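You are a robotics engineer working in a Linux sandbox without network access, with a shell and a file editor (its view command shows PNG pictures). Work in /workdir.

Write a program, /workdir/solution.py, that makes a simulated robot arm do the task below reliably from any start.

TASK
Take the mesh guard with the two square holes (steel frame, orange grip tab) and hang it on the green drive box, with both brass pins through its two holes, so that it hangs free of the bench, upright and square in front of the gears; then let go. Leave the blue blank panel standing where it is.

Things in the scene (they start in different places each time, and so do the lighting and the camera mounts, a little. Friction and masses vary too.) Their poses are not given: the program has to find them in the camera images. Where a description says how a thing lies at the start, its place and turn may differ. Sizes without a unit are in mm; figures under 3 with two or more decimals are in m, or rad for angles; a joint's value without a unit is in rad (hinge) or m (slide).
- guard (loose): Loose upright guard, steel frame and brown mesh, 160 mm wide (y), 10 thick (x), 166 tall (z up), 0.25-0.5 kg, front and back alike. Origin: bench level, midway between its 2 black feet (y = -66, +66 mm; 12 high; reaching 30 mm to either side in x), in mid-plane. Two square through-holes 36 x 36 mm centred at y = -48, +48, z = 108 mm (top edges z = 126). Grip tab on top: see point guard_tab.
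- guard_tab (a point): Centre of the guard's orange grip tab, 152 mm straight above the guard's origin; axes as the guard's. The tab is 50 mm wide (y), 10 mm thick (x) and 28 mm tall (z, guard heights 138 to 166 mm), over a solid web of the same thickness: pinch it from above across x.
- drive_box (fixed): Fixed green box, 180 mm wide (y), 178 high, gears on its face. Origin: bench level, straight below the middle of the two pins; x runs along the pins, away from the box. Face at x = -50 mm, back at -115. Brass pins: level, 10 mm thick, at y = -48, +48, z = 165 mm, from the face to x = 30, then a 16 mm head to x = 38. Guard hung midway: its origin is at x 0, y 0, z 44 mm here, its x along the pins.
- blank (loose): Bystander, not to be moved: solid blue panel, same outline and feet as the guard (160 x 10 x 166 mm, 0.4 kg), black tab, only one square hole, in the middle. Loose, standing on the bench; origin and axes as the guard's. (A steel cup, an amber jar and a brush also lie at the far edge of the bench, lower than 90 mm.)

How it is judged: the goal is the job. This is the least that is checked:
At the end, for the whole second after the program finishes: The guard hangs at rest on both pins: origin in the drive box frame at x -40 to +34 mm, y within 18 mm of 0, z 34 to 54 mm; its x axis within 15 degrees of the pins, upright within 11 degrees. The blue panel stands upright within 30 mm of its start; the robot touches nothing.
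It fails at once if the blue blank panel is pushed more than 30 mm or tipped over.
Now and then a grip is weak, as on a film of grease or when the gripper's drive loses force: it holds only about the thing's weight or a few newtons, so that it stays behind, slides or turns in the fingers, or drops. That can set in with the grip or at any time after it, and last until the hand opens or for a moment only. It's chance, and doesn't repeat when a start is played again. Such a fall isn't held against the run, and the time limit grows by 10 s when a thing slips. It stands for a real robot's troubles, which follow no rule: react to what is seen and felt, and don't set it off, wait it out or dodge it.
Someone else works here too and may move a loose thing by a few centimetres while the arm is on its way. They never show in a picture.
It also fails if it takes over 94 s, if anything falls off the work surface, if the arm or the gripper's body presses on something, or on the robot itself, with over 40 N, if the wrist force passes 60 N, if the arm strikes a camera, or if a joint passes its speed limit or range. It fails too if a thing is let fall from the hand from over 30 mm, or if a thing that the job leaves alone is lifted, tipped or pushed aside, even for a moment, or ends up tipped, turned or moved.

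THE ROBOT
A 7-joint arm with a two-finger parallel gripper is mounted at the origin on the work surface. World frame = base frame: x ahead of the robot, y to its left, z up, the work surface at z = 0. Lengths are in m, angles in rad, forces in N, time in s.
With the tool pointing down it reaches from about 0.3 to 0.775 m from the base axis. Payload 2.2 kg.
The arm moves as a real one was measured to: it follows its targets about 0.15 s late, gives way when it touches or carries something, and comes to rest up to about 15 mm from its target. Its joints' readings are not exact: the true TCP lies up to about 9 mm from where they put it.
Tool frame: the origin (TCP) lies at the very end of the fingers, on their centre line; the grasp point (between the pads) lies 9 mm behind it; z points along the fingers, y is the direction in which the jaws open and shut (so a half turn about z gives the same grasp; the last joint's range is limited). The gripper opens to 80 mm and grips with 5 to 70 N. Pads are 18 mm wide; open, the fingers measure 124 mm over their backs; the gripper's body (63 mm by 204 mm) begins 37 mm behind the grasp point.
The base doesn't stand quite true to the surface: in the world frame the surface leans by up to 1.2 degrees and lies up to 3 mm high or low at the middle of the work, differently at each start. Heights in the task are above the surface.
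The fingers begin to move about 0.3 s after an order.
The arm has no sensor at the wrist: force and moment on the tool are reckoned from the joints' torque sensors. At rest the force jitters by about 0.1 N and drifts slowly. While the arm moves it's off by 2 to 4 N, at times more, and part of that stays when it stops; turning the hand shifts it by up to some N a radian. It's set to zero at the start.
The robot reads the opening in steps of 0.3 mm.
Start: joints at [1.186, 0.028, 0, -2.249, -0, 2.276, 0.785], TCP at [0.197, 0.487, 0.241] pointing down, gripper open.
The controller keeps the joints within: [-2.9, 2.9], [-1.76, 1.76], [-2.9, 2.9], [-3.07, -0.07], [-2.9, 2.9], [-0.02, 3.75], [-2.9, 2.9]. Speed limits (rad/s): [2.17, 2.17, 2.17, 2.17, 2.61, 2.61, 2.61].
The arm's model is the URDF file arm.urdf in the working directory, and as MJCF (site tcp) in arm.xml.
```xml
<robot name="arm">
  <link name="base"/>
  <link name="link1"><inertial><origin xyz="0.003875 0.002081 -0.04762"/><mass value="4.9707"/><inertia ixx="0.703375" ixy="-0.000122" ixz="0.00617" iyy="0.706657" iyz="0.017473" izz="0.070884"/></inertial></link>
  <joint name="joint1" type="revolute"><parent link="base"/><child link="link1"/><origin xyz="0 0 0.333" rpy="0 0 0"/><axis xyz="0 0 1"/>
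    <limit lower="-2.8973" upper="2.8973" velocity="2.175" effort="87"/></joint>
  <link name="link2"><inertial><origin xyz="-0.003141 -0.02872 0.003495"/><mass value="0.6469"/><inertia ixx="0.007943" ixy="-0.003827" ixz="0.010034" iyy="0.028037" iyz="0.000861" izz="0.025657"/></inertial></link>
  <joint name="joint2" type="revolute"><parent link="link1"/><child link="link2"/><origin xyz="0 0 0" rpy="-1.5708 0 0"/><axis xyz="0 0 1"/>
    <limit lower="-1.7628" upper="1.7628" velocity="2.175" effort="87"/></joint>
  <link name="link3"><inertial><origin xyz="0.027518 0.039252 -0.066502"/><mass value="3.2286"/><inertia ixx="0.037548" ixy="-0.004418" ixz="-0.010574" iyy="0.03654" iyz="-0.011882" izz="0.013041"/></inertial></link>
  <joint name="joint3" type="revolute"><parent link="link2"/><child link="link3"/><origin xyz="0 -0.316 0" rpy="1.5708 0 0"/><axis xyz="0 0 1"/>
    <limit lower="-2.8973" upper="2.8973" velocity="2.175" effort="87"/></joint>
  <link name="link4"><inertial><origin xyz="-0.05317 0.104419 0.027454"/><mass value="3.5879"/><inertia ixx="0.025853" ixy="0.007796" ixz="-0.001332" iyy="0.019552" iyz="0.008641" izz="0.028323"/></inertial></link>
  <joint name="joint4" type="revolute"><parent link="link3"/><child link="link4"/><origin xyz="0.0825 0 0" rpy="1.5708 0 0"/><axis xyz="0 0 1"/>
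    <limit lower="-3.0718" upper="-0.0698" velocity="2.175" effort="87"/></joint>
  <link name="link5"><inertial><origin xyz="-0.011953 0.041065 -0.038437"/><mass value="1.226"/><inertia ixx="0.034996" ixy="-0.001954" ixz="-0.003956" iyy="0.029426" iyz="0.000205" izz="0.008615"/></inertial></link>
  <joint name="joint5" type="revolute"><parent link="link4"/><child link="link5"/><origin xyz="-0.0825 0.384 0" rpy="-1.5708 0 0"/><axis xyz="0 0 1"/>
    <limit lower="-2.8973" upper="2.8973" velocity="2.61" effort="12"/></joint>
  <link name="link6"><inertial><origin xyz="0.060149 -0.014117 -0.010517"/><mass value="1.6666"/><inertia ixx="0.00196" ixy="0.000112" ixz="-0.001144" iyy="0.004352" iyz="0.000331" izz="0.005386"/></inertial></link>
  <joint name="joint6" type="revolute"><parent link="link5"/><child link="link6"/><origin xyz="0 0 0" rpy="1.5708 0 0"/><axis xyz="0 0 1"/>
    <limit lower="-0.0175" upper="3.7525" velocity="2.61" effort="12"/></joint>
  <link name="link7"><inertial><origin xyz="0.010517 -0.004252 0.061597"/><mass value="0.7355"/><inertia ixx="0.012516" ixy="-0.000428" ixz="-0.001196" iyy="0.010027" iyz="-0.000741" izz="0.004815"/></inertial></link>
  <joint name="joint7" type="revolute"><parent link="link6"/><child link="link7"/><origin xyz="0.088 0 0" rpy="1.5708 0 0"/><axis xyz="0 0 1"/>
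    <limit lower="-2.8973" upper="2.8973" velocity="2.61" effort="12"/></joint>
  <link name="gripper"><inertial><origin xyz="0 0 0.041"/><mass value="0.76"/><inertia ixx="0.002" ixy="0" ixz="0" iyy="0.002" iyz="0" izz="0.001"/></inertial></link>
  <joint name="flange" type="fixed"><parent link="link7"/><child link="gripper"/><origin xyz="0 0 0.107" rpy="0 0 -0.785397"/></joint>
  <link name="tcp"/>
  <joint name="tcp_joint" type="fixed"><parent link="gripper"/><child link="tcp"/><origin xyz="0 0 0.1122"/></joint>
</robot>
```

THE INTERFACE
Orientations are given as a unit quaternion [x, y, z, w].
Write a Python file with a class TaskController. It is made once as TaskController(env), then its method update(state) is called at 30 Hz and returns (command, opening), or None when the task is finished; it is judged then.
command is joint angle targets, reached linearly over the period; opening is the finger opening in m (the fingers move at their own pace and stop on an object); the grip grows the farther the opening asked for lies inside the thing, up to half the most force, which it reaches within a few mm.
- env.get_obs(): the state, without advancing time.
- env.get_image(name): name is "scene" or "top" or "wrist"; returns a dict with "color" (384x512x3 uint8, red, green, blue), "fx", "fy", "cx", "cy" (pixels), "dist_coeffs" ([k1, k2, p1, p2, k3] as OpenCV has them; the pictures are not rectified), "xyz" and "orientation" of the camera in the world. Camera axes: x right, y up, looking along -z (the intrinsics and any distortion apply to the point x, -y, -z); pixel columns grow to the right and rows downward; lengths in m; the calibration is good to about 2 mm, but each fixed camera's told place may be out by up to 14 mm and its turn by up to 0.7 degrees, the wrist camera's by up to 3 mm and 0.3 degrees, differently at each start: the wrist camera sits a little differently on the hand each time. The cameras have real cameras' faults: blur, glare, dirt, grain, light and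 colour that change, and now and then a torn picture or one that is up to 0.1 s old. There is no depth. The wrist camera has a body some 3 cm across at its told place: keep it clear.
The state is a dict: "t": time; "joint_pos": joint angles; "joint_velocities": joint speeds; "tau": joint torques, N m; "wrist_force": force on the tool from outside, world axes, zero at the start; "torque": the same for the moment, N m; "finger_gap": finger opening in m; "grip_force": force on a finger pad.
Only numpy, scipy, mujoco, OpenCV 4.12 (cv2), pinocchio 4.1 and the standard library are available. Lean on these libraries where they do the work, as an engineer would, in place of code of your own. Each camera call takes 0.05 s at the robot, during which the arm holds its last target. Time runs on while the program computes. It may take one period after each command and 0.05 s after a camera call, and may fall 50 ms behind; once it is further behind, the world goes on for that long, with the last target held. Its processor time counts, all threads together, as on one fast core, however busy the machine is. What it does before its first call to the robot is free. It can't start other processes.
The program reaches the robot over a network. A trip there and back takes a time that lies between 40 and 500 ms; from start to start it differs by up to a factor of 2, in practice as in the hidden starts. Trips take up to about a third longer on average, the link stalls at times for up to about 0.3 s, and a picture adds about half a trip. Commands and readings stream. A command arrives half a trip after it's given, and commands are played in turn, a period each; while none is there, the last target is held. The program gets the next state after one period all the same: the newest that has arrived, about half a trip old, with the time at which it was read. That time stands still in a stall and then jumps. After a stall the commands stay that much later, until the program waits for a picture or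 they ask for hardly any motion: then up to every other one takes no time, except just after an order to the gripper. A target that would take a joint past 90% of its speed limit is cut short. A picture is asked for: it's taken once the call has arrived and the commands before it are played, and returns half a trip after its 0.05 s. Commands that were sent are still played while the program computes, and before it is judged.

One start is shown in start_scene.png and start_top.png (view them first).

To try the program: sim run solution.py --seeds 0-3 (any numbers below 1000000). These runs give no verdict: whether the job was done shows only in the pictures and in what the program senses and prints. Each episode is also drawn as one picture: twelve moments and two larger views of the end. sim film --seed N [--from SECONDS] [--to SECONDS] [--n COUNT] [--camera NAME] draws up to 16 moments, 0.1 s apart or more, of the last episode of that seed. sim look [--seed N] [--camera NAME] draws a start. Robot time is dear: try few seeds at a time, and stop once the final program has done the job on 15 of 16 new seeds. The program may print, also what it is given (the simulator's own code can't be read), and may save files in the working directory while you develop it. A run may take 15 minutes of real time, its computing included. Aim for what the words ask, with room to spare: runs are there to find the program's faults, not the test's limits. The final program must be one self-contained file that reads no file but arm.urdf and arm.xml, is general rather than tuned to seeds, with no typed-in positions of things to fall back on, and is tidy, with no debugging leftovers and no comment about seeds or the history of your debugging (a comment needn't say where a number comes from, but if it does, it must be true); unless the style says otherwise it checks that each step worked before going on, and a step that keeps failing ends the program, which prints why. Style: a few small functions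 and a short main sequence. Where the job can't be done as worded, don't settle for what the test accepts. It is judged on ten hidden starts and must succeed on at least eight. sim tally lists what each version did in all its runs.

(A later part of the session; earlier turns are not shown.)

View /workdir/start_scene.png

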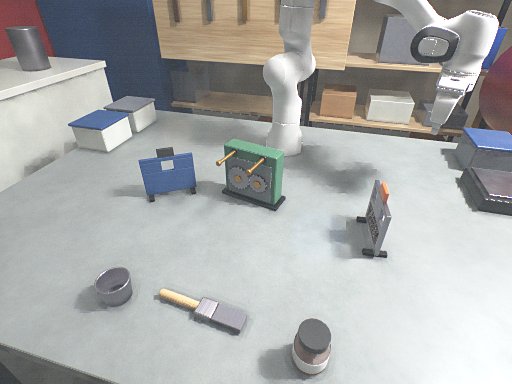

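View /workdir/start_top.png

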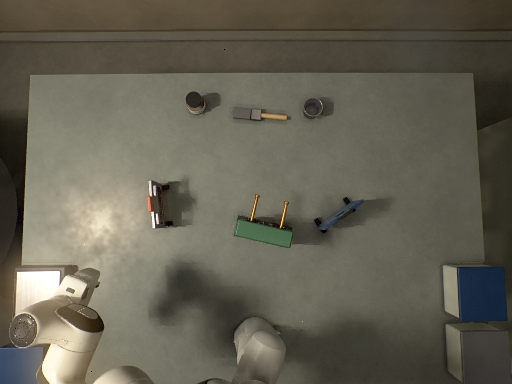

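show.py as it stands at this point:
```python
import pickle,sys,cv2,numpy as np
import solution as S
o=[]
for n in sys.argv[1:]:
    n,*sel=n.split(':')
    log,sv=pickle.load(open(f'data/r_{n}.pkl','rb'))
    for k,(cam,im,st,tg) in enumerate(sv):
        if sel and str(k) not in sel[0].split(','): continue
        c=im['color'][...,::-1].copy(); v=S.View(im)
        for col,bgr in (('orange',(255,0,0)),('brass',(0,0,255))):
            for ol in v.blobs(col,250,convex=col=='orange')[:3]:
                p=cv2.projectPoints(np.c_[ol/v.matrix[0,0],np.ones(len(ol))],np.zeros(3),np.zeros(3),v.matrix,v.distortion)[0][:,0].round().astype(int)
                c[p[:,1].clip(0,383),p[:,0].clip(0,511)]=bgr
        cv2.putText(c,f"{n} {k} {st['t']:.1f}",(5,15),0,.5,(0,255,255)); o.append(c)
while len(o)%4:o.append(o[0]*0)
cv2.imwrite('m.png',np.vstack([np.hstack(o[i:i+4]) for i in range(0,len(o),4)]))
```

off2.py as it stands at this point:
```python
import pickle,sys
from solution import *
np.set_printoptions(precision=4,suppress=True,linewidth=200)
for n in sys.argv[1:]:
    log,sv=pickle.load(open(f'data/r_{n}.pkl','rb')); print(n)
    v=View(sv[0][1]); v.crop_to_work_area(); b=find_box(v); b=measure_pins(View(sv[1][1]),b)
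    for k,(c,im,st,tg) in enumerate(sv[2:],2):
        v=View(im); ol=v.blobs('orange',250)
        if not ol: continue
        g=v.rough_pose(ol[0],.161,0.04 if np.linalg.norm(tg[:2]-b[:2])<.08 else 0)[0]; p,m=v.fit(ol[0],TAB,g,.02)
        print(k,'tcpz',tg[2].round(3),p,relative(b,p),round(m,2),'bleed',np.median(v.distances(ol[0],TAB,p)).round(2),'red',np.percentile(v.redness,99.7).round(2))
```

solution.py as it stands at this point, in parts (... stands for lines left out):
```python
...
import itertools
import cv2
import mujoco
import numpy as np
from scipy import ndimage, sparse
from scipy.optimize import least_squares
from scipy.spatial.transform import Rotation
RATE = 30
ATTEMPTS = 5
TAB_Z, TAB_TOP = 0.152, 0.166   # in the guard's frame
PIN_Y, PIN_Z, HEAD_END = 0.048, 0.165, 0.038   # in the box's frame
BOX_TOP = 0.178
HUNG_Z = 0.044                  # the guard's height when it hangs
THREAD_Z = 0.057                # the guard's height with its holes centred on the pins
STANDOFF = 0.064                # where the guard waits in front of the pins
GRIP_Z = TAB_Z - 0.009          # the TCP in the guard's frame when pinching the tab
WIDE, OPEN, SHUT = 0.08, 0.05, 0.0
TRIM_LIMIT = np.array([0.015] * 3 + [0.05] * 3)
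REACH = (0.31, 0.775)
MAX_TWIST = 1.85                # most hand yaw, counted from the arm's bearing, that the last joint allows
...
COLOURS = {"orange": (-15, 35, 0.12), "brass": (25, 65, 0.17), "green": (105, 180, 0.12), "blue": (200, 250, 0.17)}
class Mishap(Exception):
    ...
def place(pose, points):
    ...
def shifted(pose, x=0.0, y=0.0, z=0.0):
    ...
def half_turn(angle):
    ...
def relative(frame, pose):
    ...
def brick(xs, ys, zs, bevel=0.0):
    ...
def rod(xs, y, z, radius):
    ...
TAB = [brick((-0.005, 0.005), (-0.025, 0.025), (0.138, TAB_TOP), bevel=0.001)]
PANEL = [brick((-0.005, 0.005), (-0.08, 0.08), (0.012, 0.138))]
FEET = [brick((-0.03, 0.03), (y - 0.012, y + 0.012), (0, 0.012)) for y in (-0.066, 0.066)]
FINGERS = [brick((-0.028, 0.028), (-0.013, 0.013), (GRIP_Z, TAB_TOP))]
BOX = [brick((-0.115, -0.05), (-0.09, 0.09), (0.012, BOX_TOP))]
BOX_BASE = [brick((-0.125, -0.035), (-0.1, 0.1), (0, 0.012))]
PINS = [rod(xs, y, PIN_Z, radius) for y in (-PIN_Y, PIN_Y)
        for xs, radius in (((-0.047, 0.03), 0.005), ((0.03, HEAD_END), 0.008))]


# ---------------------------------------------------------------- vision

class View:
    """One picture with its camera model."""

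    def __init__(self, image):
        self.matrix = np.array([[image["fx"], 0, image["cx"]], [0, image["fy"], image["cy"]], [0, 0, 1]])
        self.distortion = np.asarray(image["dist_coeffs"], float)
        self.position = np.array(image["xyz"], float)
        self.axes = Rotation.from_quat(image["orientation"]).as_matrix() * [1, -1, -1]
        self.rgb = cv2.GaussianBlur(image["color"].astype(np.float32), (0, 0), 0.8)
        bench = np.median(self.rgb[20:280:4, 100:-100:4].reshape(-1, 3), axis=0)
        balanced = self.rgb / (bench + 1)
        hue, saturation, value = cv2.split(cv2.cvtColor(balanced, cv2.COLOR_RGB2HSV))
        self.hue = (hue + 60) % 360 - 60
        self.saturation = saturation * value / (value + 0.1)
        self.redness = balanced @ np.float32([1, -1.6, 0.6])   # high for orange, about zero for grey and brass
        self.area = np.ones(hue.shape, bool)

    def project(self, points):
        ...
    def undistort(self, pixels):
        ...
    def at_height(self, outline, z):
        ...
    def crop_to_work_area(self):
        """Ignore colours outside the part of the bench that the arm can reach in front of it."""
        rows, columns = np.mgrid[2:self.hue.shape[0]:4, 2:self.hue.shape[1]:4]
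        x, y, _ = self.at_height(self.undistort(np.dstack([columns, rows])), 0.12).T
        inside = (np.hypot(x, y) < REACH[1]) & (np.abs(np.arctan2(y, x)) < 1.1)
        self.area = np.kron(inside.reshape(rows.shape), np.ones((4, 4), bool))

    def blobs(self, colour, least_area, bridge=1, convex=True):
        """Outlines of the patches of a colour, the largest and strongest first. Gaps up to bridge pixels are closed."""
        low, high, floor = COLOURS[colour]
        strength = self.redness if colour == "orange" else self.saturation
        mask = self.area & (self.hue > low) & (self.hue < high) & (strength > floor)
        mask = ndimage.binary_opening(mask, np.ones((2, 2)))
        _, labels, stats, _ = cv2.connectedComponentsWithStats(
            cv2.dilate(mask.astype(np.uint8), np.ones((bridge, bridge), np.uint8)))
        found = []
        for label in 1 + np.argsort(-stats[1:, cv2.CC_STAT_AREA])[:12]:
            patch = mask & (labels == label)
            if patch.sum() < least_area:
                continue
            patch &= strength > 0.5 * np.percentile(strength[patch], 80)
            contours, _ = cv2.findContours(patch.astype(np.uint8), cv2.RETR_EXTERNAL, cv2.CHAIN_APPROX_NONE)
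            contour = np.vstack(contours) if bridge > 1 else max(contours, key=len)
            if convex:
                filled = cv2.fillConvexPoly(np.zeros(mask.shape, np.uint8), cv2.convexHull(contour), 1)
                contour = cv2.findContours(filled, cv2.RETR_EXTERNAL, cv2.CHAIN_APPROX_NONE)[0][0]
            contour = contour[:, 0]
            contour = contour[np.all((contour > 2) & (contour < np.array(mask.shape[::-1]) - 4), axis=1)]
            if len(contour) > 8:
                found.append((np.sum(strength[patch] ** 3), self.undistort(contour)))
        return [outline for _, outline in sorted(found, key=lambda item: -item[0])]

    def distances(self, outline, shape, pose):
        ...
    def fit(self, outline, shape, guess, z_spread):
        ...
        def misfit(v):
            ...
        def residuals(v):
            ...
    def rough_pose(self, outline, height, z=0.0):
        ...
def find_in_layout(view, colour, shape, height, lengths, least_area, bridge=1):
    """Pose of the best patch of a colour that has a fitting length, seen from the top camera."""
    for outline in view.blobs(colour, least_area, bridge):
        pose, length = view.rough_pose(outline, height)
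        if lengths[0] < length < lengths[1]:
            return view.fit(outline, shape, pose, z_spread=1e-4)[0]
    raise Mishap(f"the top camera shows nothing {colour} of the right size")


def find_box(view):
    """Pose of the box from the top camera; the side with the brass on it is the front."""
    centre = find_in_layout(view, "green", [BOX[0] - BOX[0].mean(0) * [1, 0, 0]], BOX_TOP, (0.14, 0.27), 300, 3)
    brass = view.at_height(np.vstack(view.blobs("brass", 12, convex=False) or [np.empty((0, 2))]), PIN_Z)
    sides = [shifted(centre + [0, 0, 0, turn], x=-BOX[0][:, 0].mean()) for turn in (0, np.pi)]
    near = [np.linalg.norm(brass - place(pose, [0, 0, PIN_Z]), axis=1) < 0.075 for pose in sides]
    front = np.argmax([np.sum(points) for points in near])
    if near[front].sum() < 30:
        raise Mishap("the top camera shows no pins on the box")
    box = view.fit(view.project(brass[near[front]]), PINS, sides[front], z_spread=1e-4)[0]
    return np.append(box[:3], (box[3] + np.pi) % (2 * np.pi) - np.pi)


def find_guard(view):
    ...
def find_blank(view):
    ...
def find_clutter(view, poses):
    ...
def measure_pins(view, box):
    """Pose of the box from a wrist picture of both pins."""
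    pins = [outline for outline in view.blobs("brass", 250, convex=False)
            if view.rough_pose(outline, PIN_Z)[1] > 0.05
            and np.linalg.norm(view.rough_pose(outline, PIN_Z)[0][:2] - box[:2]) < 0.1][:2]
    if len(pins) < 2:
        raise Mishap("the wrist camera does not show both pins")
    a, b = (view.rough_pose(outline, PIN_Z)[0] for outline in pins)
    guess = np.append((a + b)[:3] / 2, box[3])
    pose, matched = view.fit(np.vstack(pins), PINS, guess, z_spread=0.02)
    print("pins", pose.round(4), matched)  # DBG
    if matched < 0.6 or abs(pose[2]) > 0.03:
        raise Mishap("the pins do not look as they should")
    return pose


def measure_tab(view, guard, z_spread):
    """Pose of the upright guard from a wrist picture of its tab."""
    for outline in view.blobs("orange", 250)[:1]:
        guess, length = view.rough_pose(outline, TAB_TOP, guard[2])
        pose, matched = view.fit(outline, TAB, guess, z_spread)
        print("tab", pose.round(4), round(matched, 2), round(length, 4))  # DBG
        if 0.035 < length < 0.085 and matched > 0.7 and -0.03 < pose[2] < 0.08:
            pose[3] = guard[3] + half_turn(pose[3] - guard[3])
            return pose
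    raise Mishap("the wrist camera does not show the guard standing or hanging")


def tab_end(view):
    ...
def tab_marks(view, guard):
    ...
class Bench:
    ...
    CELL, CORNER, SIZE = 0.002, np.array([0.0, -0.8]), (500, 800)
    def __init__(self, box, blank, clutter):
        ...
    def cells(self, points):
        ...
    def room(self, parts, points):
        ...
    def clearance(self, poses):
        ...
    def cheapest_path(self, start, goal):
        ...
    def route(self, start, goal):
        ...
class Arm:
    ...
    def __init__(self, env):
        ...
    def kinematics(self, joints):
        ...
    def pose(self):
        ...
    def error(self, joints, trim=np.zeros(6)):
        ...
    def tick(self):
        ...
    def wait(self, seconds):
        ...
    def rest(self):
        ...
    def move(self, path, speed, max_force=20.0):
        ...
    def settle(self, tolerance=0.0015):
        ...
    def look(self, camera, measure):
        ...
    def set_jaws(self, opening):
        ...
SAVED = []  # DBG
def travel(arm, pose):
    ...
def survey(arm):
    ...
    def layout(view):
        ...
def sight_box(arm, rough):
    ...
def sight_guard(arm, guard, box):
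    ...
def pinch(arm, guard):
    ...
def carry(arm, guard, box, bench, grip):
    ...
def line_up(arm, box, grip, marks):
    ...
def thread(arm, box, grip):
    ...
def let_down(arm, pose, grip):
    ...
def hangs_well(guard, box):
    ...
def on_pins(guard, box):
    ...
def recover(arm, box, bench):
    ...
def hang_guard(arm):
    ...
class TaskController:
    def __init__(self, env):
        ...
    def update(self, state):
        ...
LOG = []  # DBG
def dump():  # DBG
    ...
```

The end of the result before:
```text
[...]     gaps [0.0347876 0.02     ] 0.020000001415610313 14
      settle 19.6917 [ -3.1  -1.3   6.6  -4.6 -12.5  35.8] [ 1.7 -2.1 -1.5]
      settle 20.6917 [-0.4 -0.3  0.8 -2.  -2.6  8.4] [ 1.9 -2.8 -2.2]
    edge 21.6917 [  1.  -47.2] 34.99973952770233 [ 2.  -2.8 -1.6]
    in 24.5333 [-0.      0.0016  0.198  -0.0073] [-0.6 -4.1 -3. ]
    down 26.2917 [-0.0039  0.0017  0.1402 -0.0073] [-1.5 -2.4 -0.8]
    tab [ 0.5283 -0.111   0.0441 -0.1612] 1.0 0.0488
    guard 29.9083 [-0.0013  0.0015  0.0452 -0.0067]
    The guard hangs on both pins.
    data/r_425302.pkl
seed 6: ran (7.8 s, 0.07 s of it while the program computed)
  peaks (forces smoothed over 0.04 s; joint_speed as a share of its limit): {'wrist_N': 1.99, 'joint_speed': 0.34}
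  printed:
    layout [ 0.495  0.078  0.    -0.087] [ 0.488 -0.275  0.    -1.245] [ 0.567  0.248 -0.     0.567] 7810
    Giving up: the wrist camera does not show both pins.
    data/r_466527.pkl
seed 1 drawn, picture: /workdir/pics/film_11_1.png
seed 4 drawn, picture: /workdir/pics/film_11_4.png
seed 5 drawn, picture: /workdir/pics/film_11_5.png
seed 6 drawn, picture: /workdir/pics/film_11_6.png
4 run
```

```bash
cd /workdir; python3 show.py 431735:2,3,4,5,6 428345:3,6 425302:1,3,6 466527:1,2
```

View /workdir/m.png

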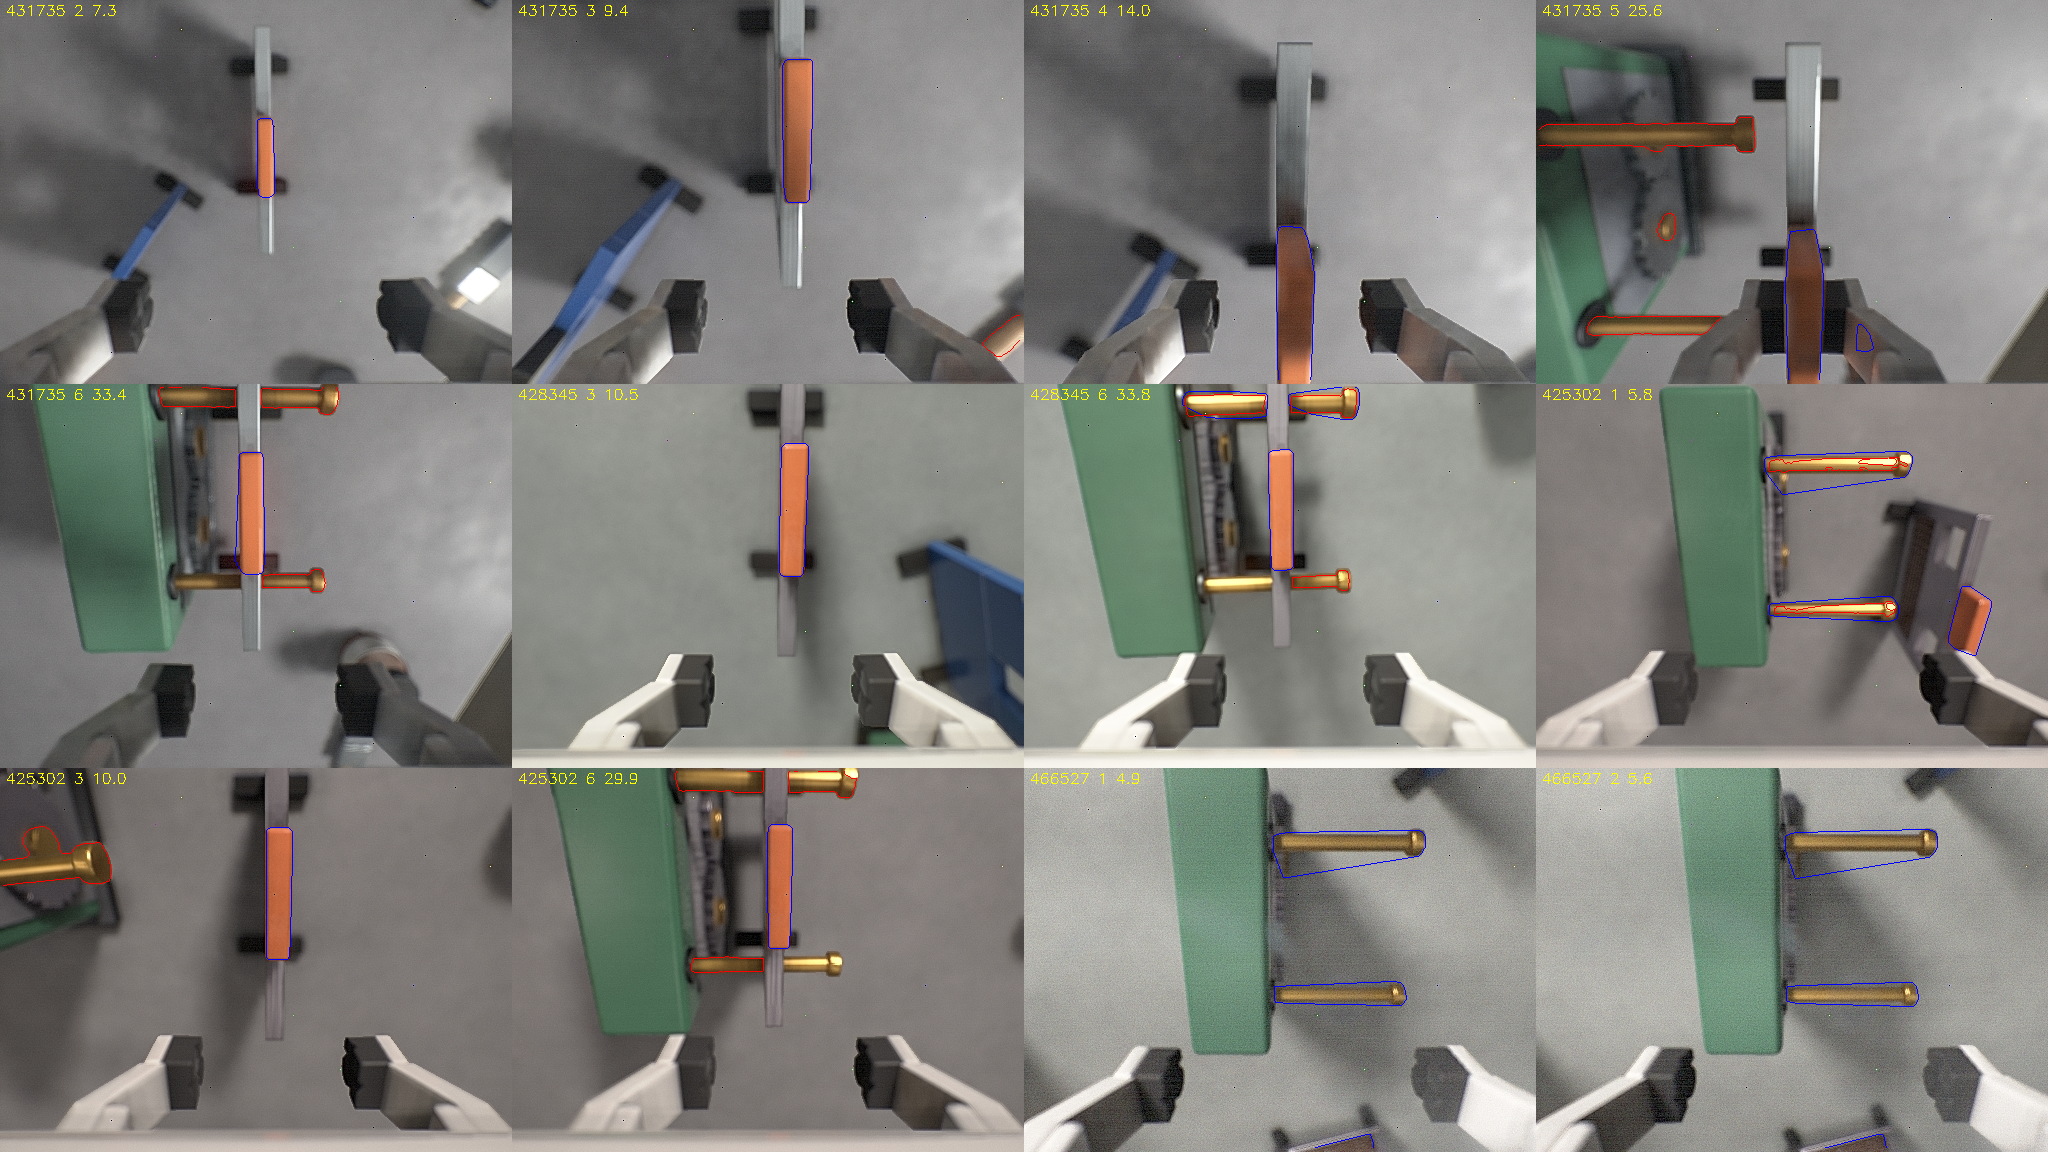

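```bash
cd /workdir; python3 - <<'E'
s=open('solution.py').read()
def rep(a,b):
    global s
    assert a in s,a
    s=s.replace(a,b)
rep('''        bench = np.median(self.rgb[20:280:4, 100:-100:4].reshape(-1, 3), axis=0)
        balanced = self.rgb / (bench + 1)
''','''        balanced = self.rgb / bench_colour(self.rgb)
''')
rep('''class View:''','''def bench_colour(rgb):
    """The usual colour in a picture, leaving out the green box, which may fill much of it."""
    samples = rgb[50:-80:4, 30:-30:4].reshape(-1, 3) + 1
    greenness = 2 * samples[:, 1] / (samples[:, 0] + samples[:, 2])
    samples = samples[greenness < np.percentile(greenness, 25) + 0.12]
    brightness = samples.mean(axis=1, keepdims=True)
    return np.median(samples / brightness, axis=0) * np.median(brightness)


class View:''')
rep('''            contours, _ = cv2.findContours(patch.astype(np.uint8), cv2.RETR_EXTERNAL, cv2.CHAIN_APPROX_NONE)
            contour = np.vstack(contours) if bridge > 1 else max(contours, key=len)
            if convex:
                filled = cv2.fillConvexPoly(np.zeros(mask.shape, np.uint8), cv2.convexHull(contour), 1)
                contour = cv2.findContours(filled, cv2.RETR_EXTERNAL, cv2.CHAIN_APPROX_NONE)[0][0]
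            contour = contour[:, 0]
''','''            solid = cv2.morphologyEx(patch.astype(np.uint8), cv2.MORPH_CLOSE, kernel)
            if convex:
                cv2.fillConvexPoly(solid, cv2.convexHull(cv2.findNonZero(solid)), 1)
            contour = max(cv2.findContours(solid, cv2.RETR_EXTERNAL, cv2.CHAIN_APPROX_NONE)[0], key=len)[:, 0]
''')
rep('''        _, labels, stats, _ = cv2.connectedComponentsWithStats(
            cv2.dilate(mask.astype(np.uint8), np.ones((bridge, bridge), np.uint8)))
''','''        kernel = np.ones((bridge, bridge), np.uint8)
        _, labels, stats, _ = cv2.connectedComponentsWithStats(cv2.dilate(mask.astype(np.uint8), kernel))
''')
rep("bridge=1, convex=True","bridge=1, convex=False")
rep("view.blobs(colour, least_area, bridge)","view.blobs(colour, least_area, bridge, convex=True)")
rep('"brass", 12, convex=False','"brass", 12')
rep('"brass", 250, convex=False','"brass", 250, bridge=7')
rep('view.blobs("orange", 250)[:1]','view.blobs("orange", 250, bridge=3)[:1]')
rep("strength > 0.5 * np","strength > 0.45 * np")
open('solution.py','w').write(s)
s=open('show.py').read()
s=s.replace("convex=col=='orange'","bridge=3 if col=='orange' else 7")
open('show.py','w').write(s)
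s=open('off2.py').read()
s=s.replace("'orange',250","'orange',250,3").replace("if not ol: continue","if not ol or st['finger_gap']<.03: continue")
open('off2.py','w').write(s)
E
python3 off2.py 431735 428345 425302 466527;python3 off.py | grep -v gaps | grep -v '^   t' | cut -c1-90 | tail -28;  sim run solution.py --seeds 6,9,11,14
```

```text
431735
pins [0.614  0.2806 0.0036 0.3011] 0.9578947368421052
2 tcpz 0.266 [ 0.5274 -0.0782 -0.0108  0.7838] [-0.1891 -0.317  -0.0144  0.4827] 1.0 bleed 0.34 red 0.45
3 tcpz 0.183 [ 0.5244 -0.0732  0.0017  0.7915] [-0.1905 -0.3113 -0.0019  0.4904] 1.0 bleed -1.4 red 0.41
4 tcpz 0.144 [ 0.5259 -0.0735  0.0006  0.8034] [-0.1892 -0.312  -0.003   0.5023] 0.99 bleed -0.47 red 0.4
6 tcpz 0.243 [0.6108 0.276  0.0436 0.3082] [-0.0044 -0.0034  0.04    0.0071] 0.94 bleed -0.17 red 0.49
428345
pins [ 0.5654 -0.1858  0.0051 -0.3021] 0.9266666666666666
2 tcpz 0.266 [ 0.487   0.212   0.0021 -0.3436] [-0.1932  0.3564 -0.0031 -0.0416] 1.0 bleed -0.36 red 0.5
3 tcpz 0.196 [ 0.4862  0.2142  0.0036 -0.3368] [-0.1946  0.3583 -0.0015 -0.0348] 1.0 bleed -1.26 red 0.53
4 tcpz 0.146 [ 0.4793  0.1952 -0.033  -0.336 ] [-0.1956  0.3381 -0.0382 -0.034 ] 1.0 bleed 4.83 red 0.53
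6 tcpz 0.245 [ 0.563  -0.185   0.0483 -0.3128] [-0.0026  0.0001  0.0431 -0.0107] 1.0 bleed -0.55 red 0.46
425302
pins [ 0.5286 -0.1126 -0.0006 -0.1627] 0.9006410256410257
2 tcpz 0.266 [ 0.6183 -0.1956 -0.002  -0.2496] [ 0.1019 -0.0674 -0.0014 -0.0869] 1.0 bleed -0.88 red 0.5
3 tcpz 0.191 [ 0.6186 -0.1938 -0.0027 -0.2494] [ 0.1019 -0.0656 -0.002  -0.0866] 1.0 bleed -1.37 red 0.51
4 tcpz 0.14 [ 0.6178 -0.1949 -0.0066 -0.2501] [ 0.1013 -0.0668 -0.006  -0.0874] 0.92 bleed -0.48 red 0.54
6 tcpz 0.239 [ 0.5281 -0.111   0.0445 -0.1646] [-0.0008  0.0015  0.0451 -0.0019] 1.0 bleed -1.9 red 0.5
466527
pins [ 0.5075  0.0756  0.0081 -0.0978] 0.913312693498452
[ 0.5129  0.3795 -0.      0.0806] [ 0.5138  0.0438 -0.     -0.0851] [ 0.152  -0.7687  0.  
pins [0.5218 0.3824 0.0054 0.0349] 0.9173228346456693
pins [0.5202 0.3833 0.0041 0.0391] 0.8912386706948641
pins [0.5194 0.384  0.004  0.0374] 0.8637992831541219
pins [0.5214 0.3833 0.0057 0.0407] 0.9292307692307692
seed 6: ran (34.37 s, 0.07 s of it while the program computed)
  peaks (forces smoothed over 0.04 s; joint_speed as a share of its limit): {'wrist_N': 5.3, 'joint_speed': 0.34}
  printed:
    layout [ 0.496  0.077  0.    -0.093] [ 0.488 -0.275 -0.    -1.245] [ 0.567  0.248 -0.     0.567] 7810
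    pins [ 0.5076  0.0756  0.0083 -0.097 ] 0.9130434782608695
    tab [ 4.9010e-01 -2.8020e-01  6.0000e-04 -1.3227e+00] 1.0 0.0534
    tab [ 0.493  -0.2779  0.0074 -1.3308] 1.0 0.052
    guard 9.775 [ 1.9800e-02 -3.5320e-01 -1.0000e-03 -1.2338e+00]
      settle 12.6917 [  2.3  -1.3   1.7 -10.5 -15.1 -21.5] [ 0.6 -5.3  2. ]
      settle 13.6 [-0.3  0.2  0.6 -3.7 -3.4 -4.2] [ 1.3 -6.   0.9]
    marks [36.8 85.1] [ 9.4 37.9] [-1.9  1.1]
    grip 15.9083 [0.     0.0002 0.1425] 0.009796 34.99362051486969
    gaps [0.22929616 0.0199876 ] 0.019181400537490845 32
      settle 22.025 [ -3.    0.5   5.9   0.6 -19.   10.4] [-1.7 -0.1 -2.9]
      settle 22.9917 [-0.4 -0.4  0.8 -1.1 -4.4  8.4] [-2.5  1.1 -3. ]
    edge 24.0667 [  0.  -48.3] 34.99100089073181 [-2.5  0.5 -2.6]
    in 26.7167 [-0.000e+00 -1.000e-04  1.985e-01  6.800e-03] [-1.9 -0.  -2.4]
    down 28.2833 [-0.0034 -0.0009  0.1419  0.0064] [-4.1 -0.2  0.1]
    tab [ 0.5066  0.074   0.0521 -0.0959] 1.0 0.0503
    guard 31.8667 [-0.0009 -0.0017  0.0438  0.0011]
    The guard hangs on both pins.
    data/r_466527.pkl
seed 9: ran (39.86 s, 0.07 s of it while the program computed)
  peaks (forces smoothed over 0.04 s; joint_speed as a share of its limit): {'wrist_N': 5.67, 'joint_speed': 0.42}; upsets: ['guard was moved 22 mm at 10.4 s']
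  printed:
    layout [0.456 0.032 0.    0.189] [ 0.549  0.402 -0.     1.153] [ 0.561 -0.319 -0.    -0.297] 1923
    pins [0.4499 0.0206 0.005  0.1879] 0.9442622950819672
    tab [ 0.5459  0.3991 -0.0052  1.179 ] 1.0 0.05
    tab [5.234e-01 3.898e-01 3.000e-04 1.174e+00] 1.0 0.0513
    tab [ 5.2370e-01  3.8980e-01 -8.0000e-04  1.1788e+00] 1.0 0.0487
    guard 13.3083 [ 0.1415  0.3489 -0.0058  0.9909]
      settle 16.2 [  2.6   0.    1.7  10.6 -20.9 -22.2] [-2.6  4.  -1. ]
      settle 17.2 [-0.5 -1.4  0.9  1.1 -7.  -5.3] [-3.   3.1 -1.9]
    marks [36.9 84.6] [10.4 37.9] [2.8 1. ]
    grip 19.9833 [0.00e+00 1.00e-04 1.42e-01] 0.009796 34.781538248062134
    gaps [0.2485954 0.0187876] 0.018787600100040436 34
      settle 25.8833 [ -2.2  -0.6   7.9   1.4 -18.1  31.1] [-1.4  0.7 -7.1]
      settle 27.0583 [-0.1 -0.5  0.7  0.2 -3.5  6.4] [-2.9  1.9 -5.8]
    edge 28.45 [  0.  -47.7] 34.71103549003601 [-3.   2.  -5.7]
    in 31.3083 [-0.0004  0.0013  0.1982 -0.0044] [-0.5  2.9 -6.1]
    down 33.0333 [-0.0035  0.0018  0.1383 -0.0041] [-0.9  1.2 -5.3]
    tab [0.4485 0.023  0.0516 0.184 ] 0.99 0.0485
    guard 37.1583 [-0.0009  0.0026  0.0466 -0.0039]
    The guard hangs on both pins.
    data/r_447474.pkl
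seed 11: ran (35.84 s, 0.12 s of it while the program computed)
  peaks (forces smoothed over 0.04 s; joint_speed as a share of its limit): {'wrist_N': 4.26, 'joint_speed': 0.52}
  printed:
    layout [ 0.374 -0.292  0.    -0.326] [ 0.458  0.078 -0.    -1.121] [ 0.411  0.244 -0.     0.292] 3389
    pins [ 0.3878 -0.3018  0.0012 -0.3422] 0.910828025477707
    tab [ 0.4772  0.0689 -0.0018 -1.1408] 1.0 0.0507
    tab [ 4.7680e-01  7.1300e-02 -5.0000e-04 -1.1363e+00] 1.0 0.0492
    guard 11.4667 [-0.0414  0.3813 -0.0016 -0.7941]
      settle 14.35 [  1.9   0.9   1.4   2.2 -19.6 -21.5] [-1.5  0.8  0.4]
      settle 15.275 [-1.1  0.3  0.2  0.4 -6.  -3.9] [-2.   0.9  0.7]
    marks [38.2 87. ] [ 5.4 40.9] [-4.6  2.7]
    grip 17.5417 [0.     0.0009 0.1428] 0.009796 35.00050663948059
    gaps [0.05957519 0.0203752 ] 0.020375199615955353 38
      settle 23.8167 [ -2.4  -0.2   6.4  -9.9 -17.2  27.6] [ 0.7 -1.1 -2.8]
      settle 24.7 [-0.2  0.2  0.8 -1.4 -4.8  6.8] [-1.2 -1.4 -2.5]
    edge 25.5917 [  0.  -48.8] 34.998130202293396 [-0.6 -2.1 -3.3]
    in 28.3333 [-0.0003  0.0012  0.1988 -0.0048] [ 0.7 -2.1 -2. ]
    down 29.925 [-0.0031  0.002   0.1438 -0.0048] [-1.9 -1.9  4. ]
    tab [ 0.3863 -0.3003  0.0465 -0.351 ] 1.0 0.0488
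    guard 33.4167 [-0.0019  0.0008  0.0453 -0.0088]
    The guard hangs on both pins.
    data/r_407545.pkl
seed 14: stopped at 94.01 s: out of time (94.01 s, 0.09 s of it while the program computed)
  peaks (forces smoothed over 0.04 s; joint_speed as a share of its limit): {'wrist_N': 10.82, 'joint_speed': 0.55}
  printed:
    layout [ 0.607  0.36  -0.     0.272] [ 0.59  -0.068 -0.     0.314] [ 0.537 -0.301 -0.    -0.715] 6300
    pins [0.6248 0.3433 0.0047 0.236 ] 0.936026936026936
    tab [ 0.596  -0.0874 -0.      0.2959] 1.0 0.0517
    tab [ 0.5959 -0.0843  0.0054  0.2939] 1.0 0.0512
    guard 9.9667 [-0.128  -0.409   0.0007  0.058 ]
      settle 12.925 [  2.   -1.3   1.9  -6.4 -22.1 -22. ] [ 1.   1.2 -0.7]
      settle 13.95 [-1.3 -0.4  0.8 -3.6 -5.8 -3.6] [ 0.3  0.9 -0.6]
    marks [36.5 84. ] [10.4 36.9] [2.5 0.4]
    grip 16.3 [0.     0.     0.1422] 0.009796 34.996665716171265
    gaps [0.0731814 0.0187876] 0.0 40
      settle 24.9333 [-27.6 -14.    1.3   1.  -14.7  -3. ] [ 0.1  0.6 -5.6]
      settle 25.925 [-29.2 -14.3  -2.6   0.   -6.   -1.2] [-0.9  0.8 -6.1]
      settle 26.9083 [-30.2 -12.   -1.9   3.8  -4.9   0.8] [-0.2  1.  -5. ]
    edge 28.8333 [  0.  -47.5] 34.99580919742584 [-0.7  0.5 -4.7]
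    in 31.7333 [0.0865 0.0188 0.2043 0.0003] [ 1.1  0.6 -3.6]
    At 31.7 s: the guard did not go over the pins.
    down 35.4167 [ 0.0056 -0.0016  0.1344 -0.0031] [ 0.8 -0.8 -2.3]
    tab [ 0.7107  0.3777 -0.0034  0.2327] 1.0 0.0501
    tab [0.7094 0.381  0.0028 0.2306] 1.0 0.0522
    guard 42.0667 [ 0.0911  0.0169 -0.0019 -0.0054]
      settle 44.8417 [-4.8  1.2  2.3 -0.1 12.3 -0.7] [ 0.4  1.8 -1.6]
      settle 45.65 [-4.8  1.2  2.3 -0.2 12.6 -0.7] [ 0.2  2.2 -1.5]
      settle 46.5083 [-4.8  1.2  2.2 -0.3 12.7 -0.7] [ 0.3  2.2 -1.5]
    marks [30.4 76.8] [-6.6 32.9] [-3.9  2.5]
    grip 49.75 [ 0.     -0.0021  0.1427] 0.009796 34.91446852684021
    gaps [0.0287876 0.0187876] 0.014393800869584084 12
      settle 55.8167 [-28.1  -9.5  -1.8  14.5 -17.6  20. ] [ 1.   1.3 -4.9]
      settle 56.6583 [-30.7 -10.4  -2.8   8.9  -7.   20.5] [ 1.5  1.  -5.1]
      settle 57.5667 [-32.3 -10.5  -3.2   5.7  -1.    6.4] [ 0.8  1.4 -4.7]
    edge 59.4917 [  0.  -46.4] 34.938159584999084 [ 1.2  1.9 -4.4]
    in 62.1583 [0.0891 0.0129 0.2032 0.0162] [ 0.4  1.1 -2.7]
    At 62.2 s: the guard did not go over the pins.
    down 65.8833 [ 0.0067 -0.0036  0.1333 -0.0002] [-0.9  0.4 -1. ]
    tab [0.7152 0.3765 0.0028 0.2455] 1.0 0.0506
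    tab [0.7143 0.3782 0.0021 0.2504] 1.0 0.0494
    guard 72.4 [ 0.0952  0.013  -0.0026  0.0144]
      settle 75.1167 [ -4.4   5.6   3.   -7.8  11.3 -38.3] [-0.5  0.6 -1.7]
      settle 76.1 [-2.5  1.7  2.9 -8.2 11.5 -9.1] [ 0.5  0.5 -1.8]
      settle 77.025 [-2.4  1.2  2.3 -8.6 12.2 -0.5] [ 0.6  0.5 -2. ]
    marks [35.2 82.1] [ 2.4 37.9] [-2.9  2.7]
    grip 80.225 [ 0.     -0.0004  0.1425] 0.009796 34.89780306816101
    gaps [0.0335752 0.0187876] 0.018787600100040436 10
      settle 83.3417 [-32.4 -15.7  -1.2  -4.9   5.8   0.6] [ 0.3 -0.2 -5.1]
      settle 84.2 [-33.6 -10.6  -0.7  -2.2   0.6   6.9] [ 0.  -0.5 -5.5]
      settle 85.0667 [-33.4 -10.5  -0.6  -1.7  -0.3   6.9] [-0.4 -0.3 -5.2]
    edge 87.05 [  1.  -45.9] 34.99997556209564 [-0.2 -0.3 -5. ]
    in 89.8667 [0.0838 0.0153 0.2068 0.0107] [-0.5  0.1 -4.6]
    At 89.9 s: the guard did not go over the pins.
    down 93.5 [ 0.0023 -0.0036  0.135  -0.0053] [-0.4 -0.4 -3.3]
seed 6 drawn, picture: /workdir/pics/film_15_6.png
seed 9 drawn, picture: /workdir/pics/film_15_9.png
seed 11 drawn, picture: /workdir/pics/film_15_11.png
seed 14 drawn, picture: /workdir/pics/film_15_14.png
4 run
Traceback (most recent call last):
  File "/workdir/off.py", line 9, in <module>
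    try: measure_pins(View(im),b) if i<4 else measure_tab(View(im),g)
                                              ~~~~~~~~~~~^^^^^^^^^^^^
TypeError: measure_tab() missing 1 required positional argument: 'z_spread'
```

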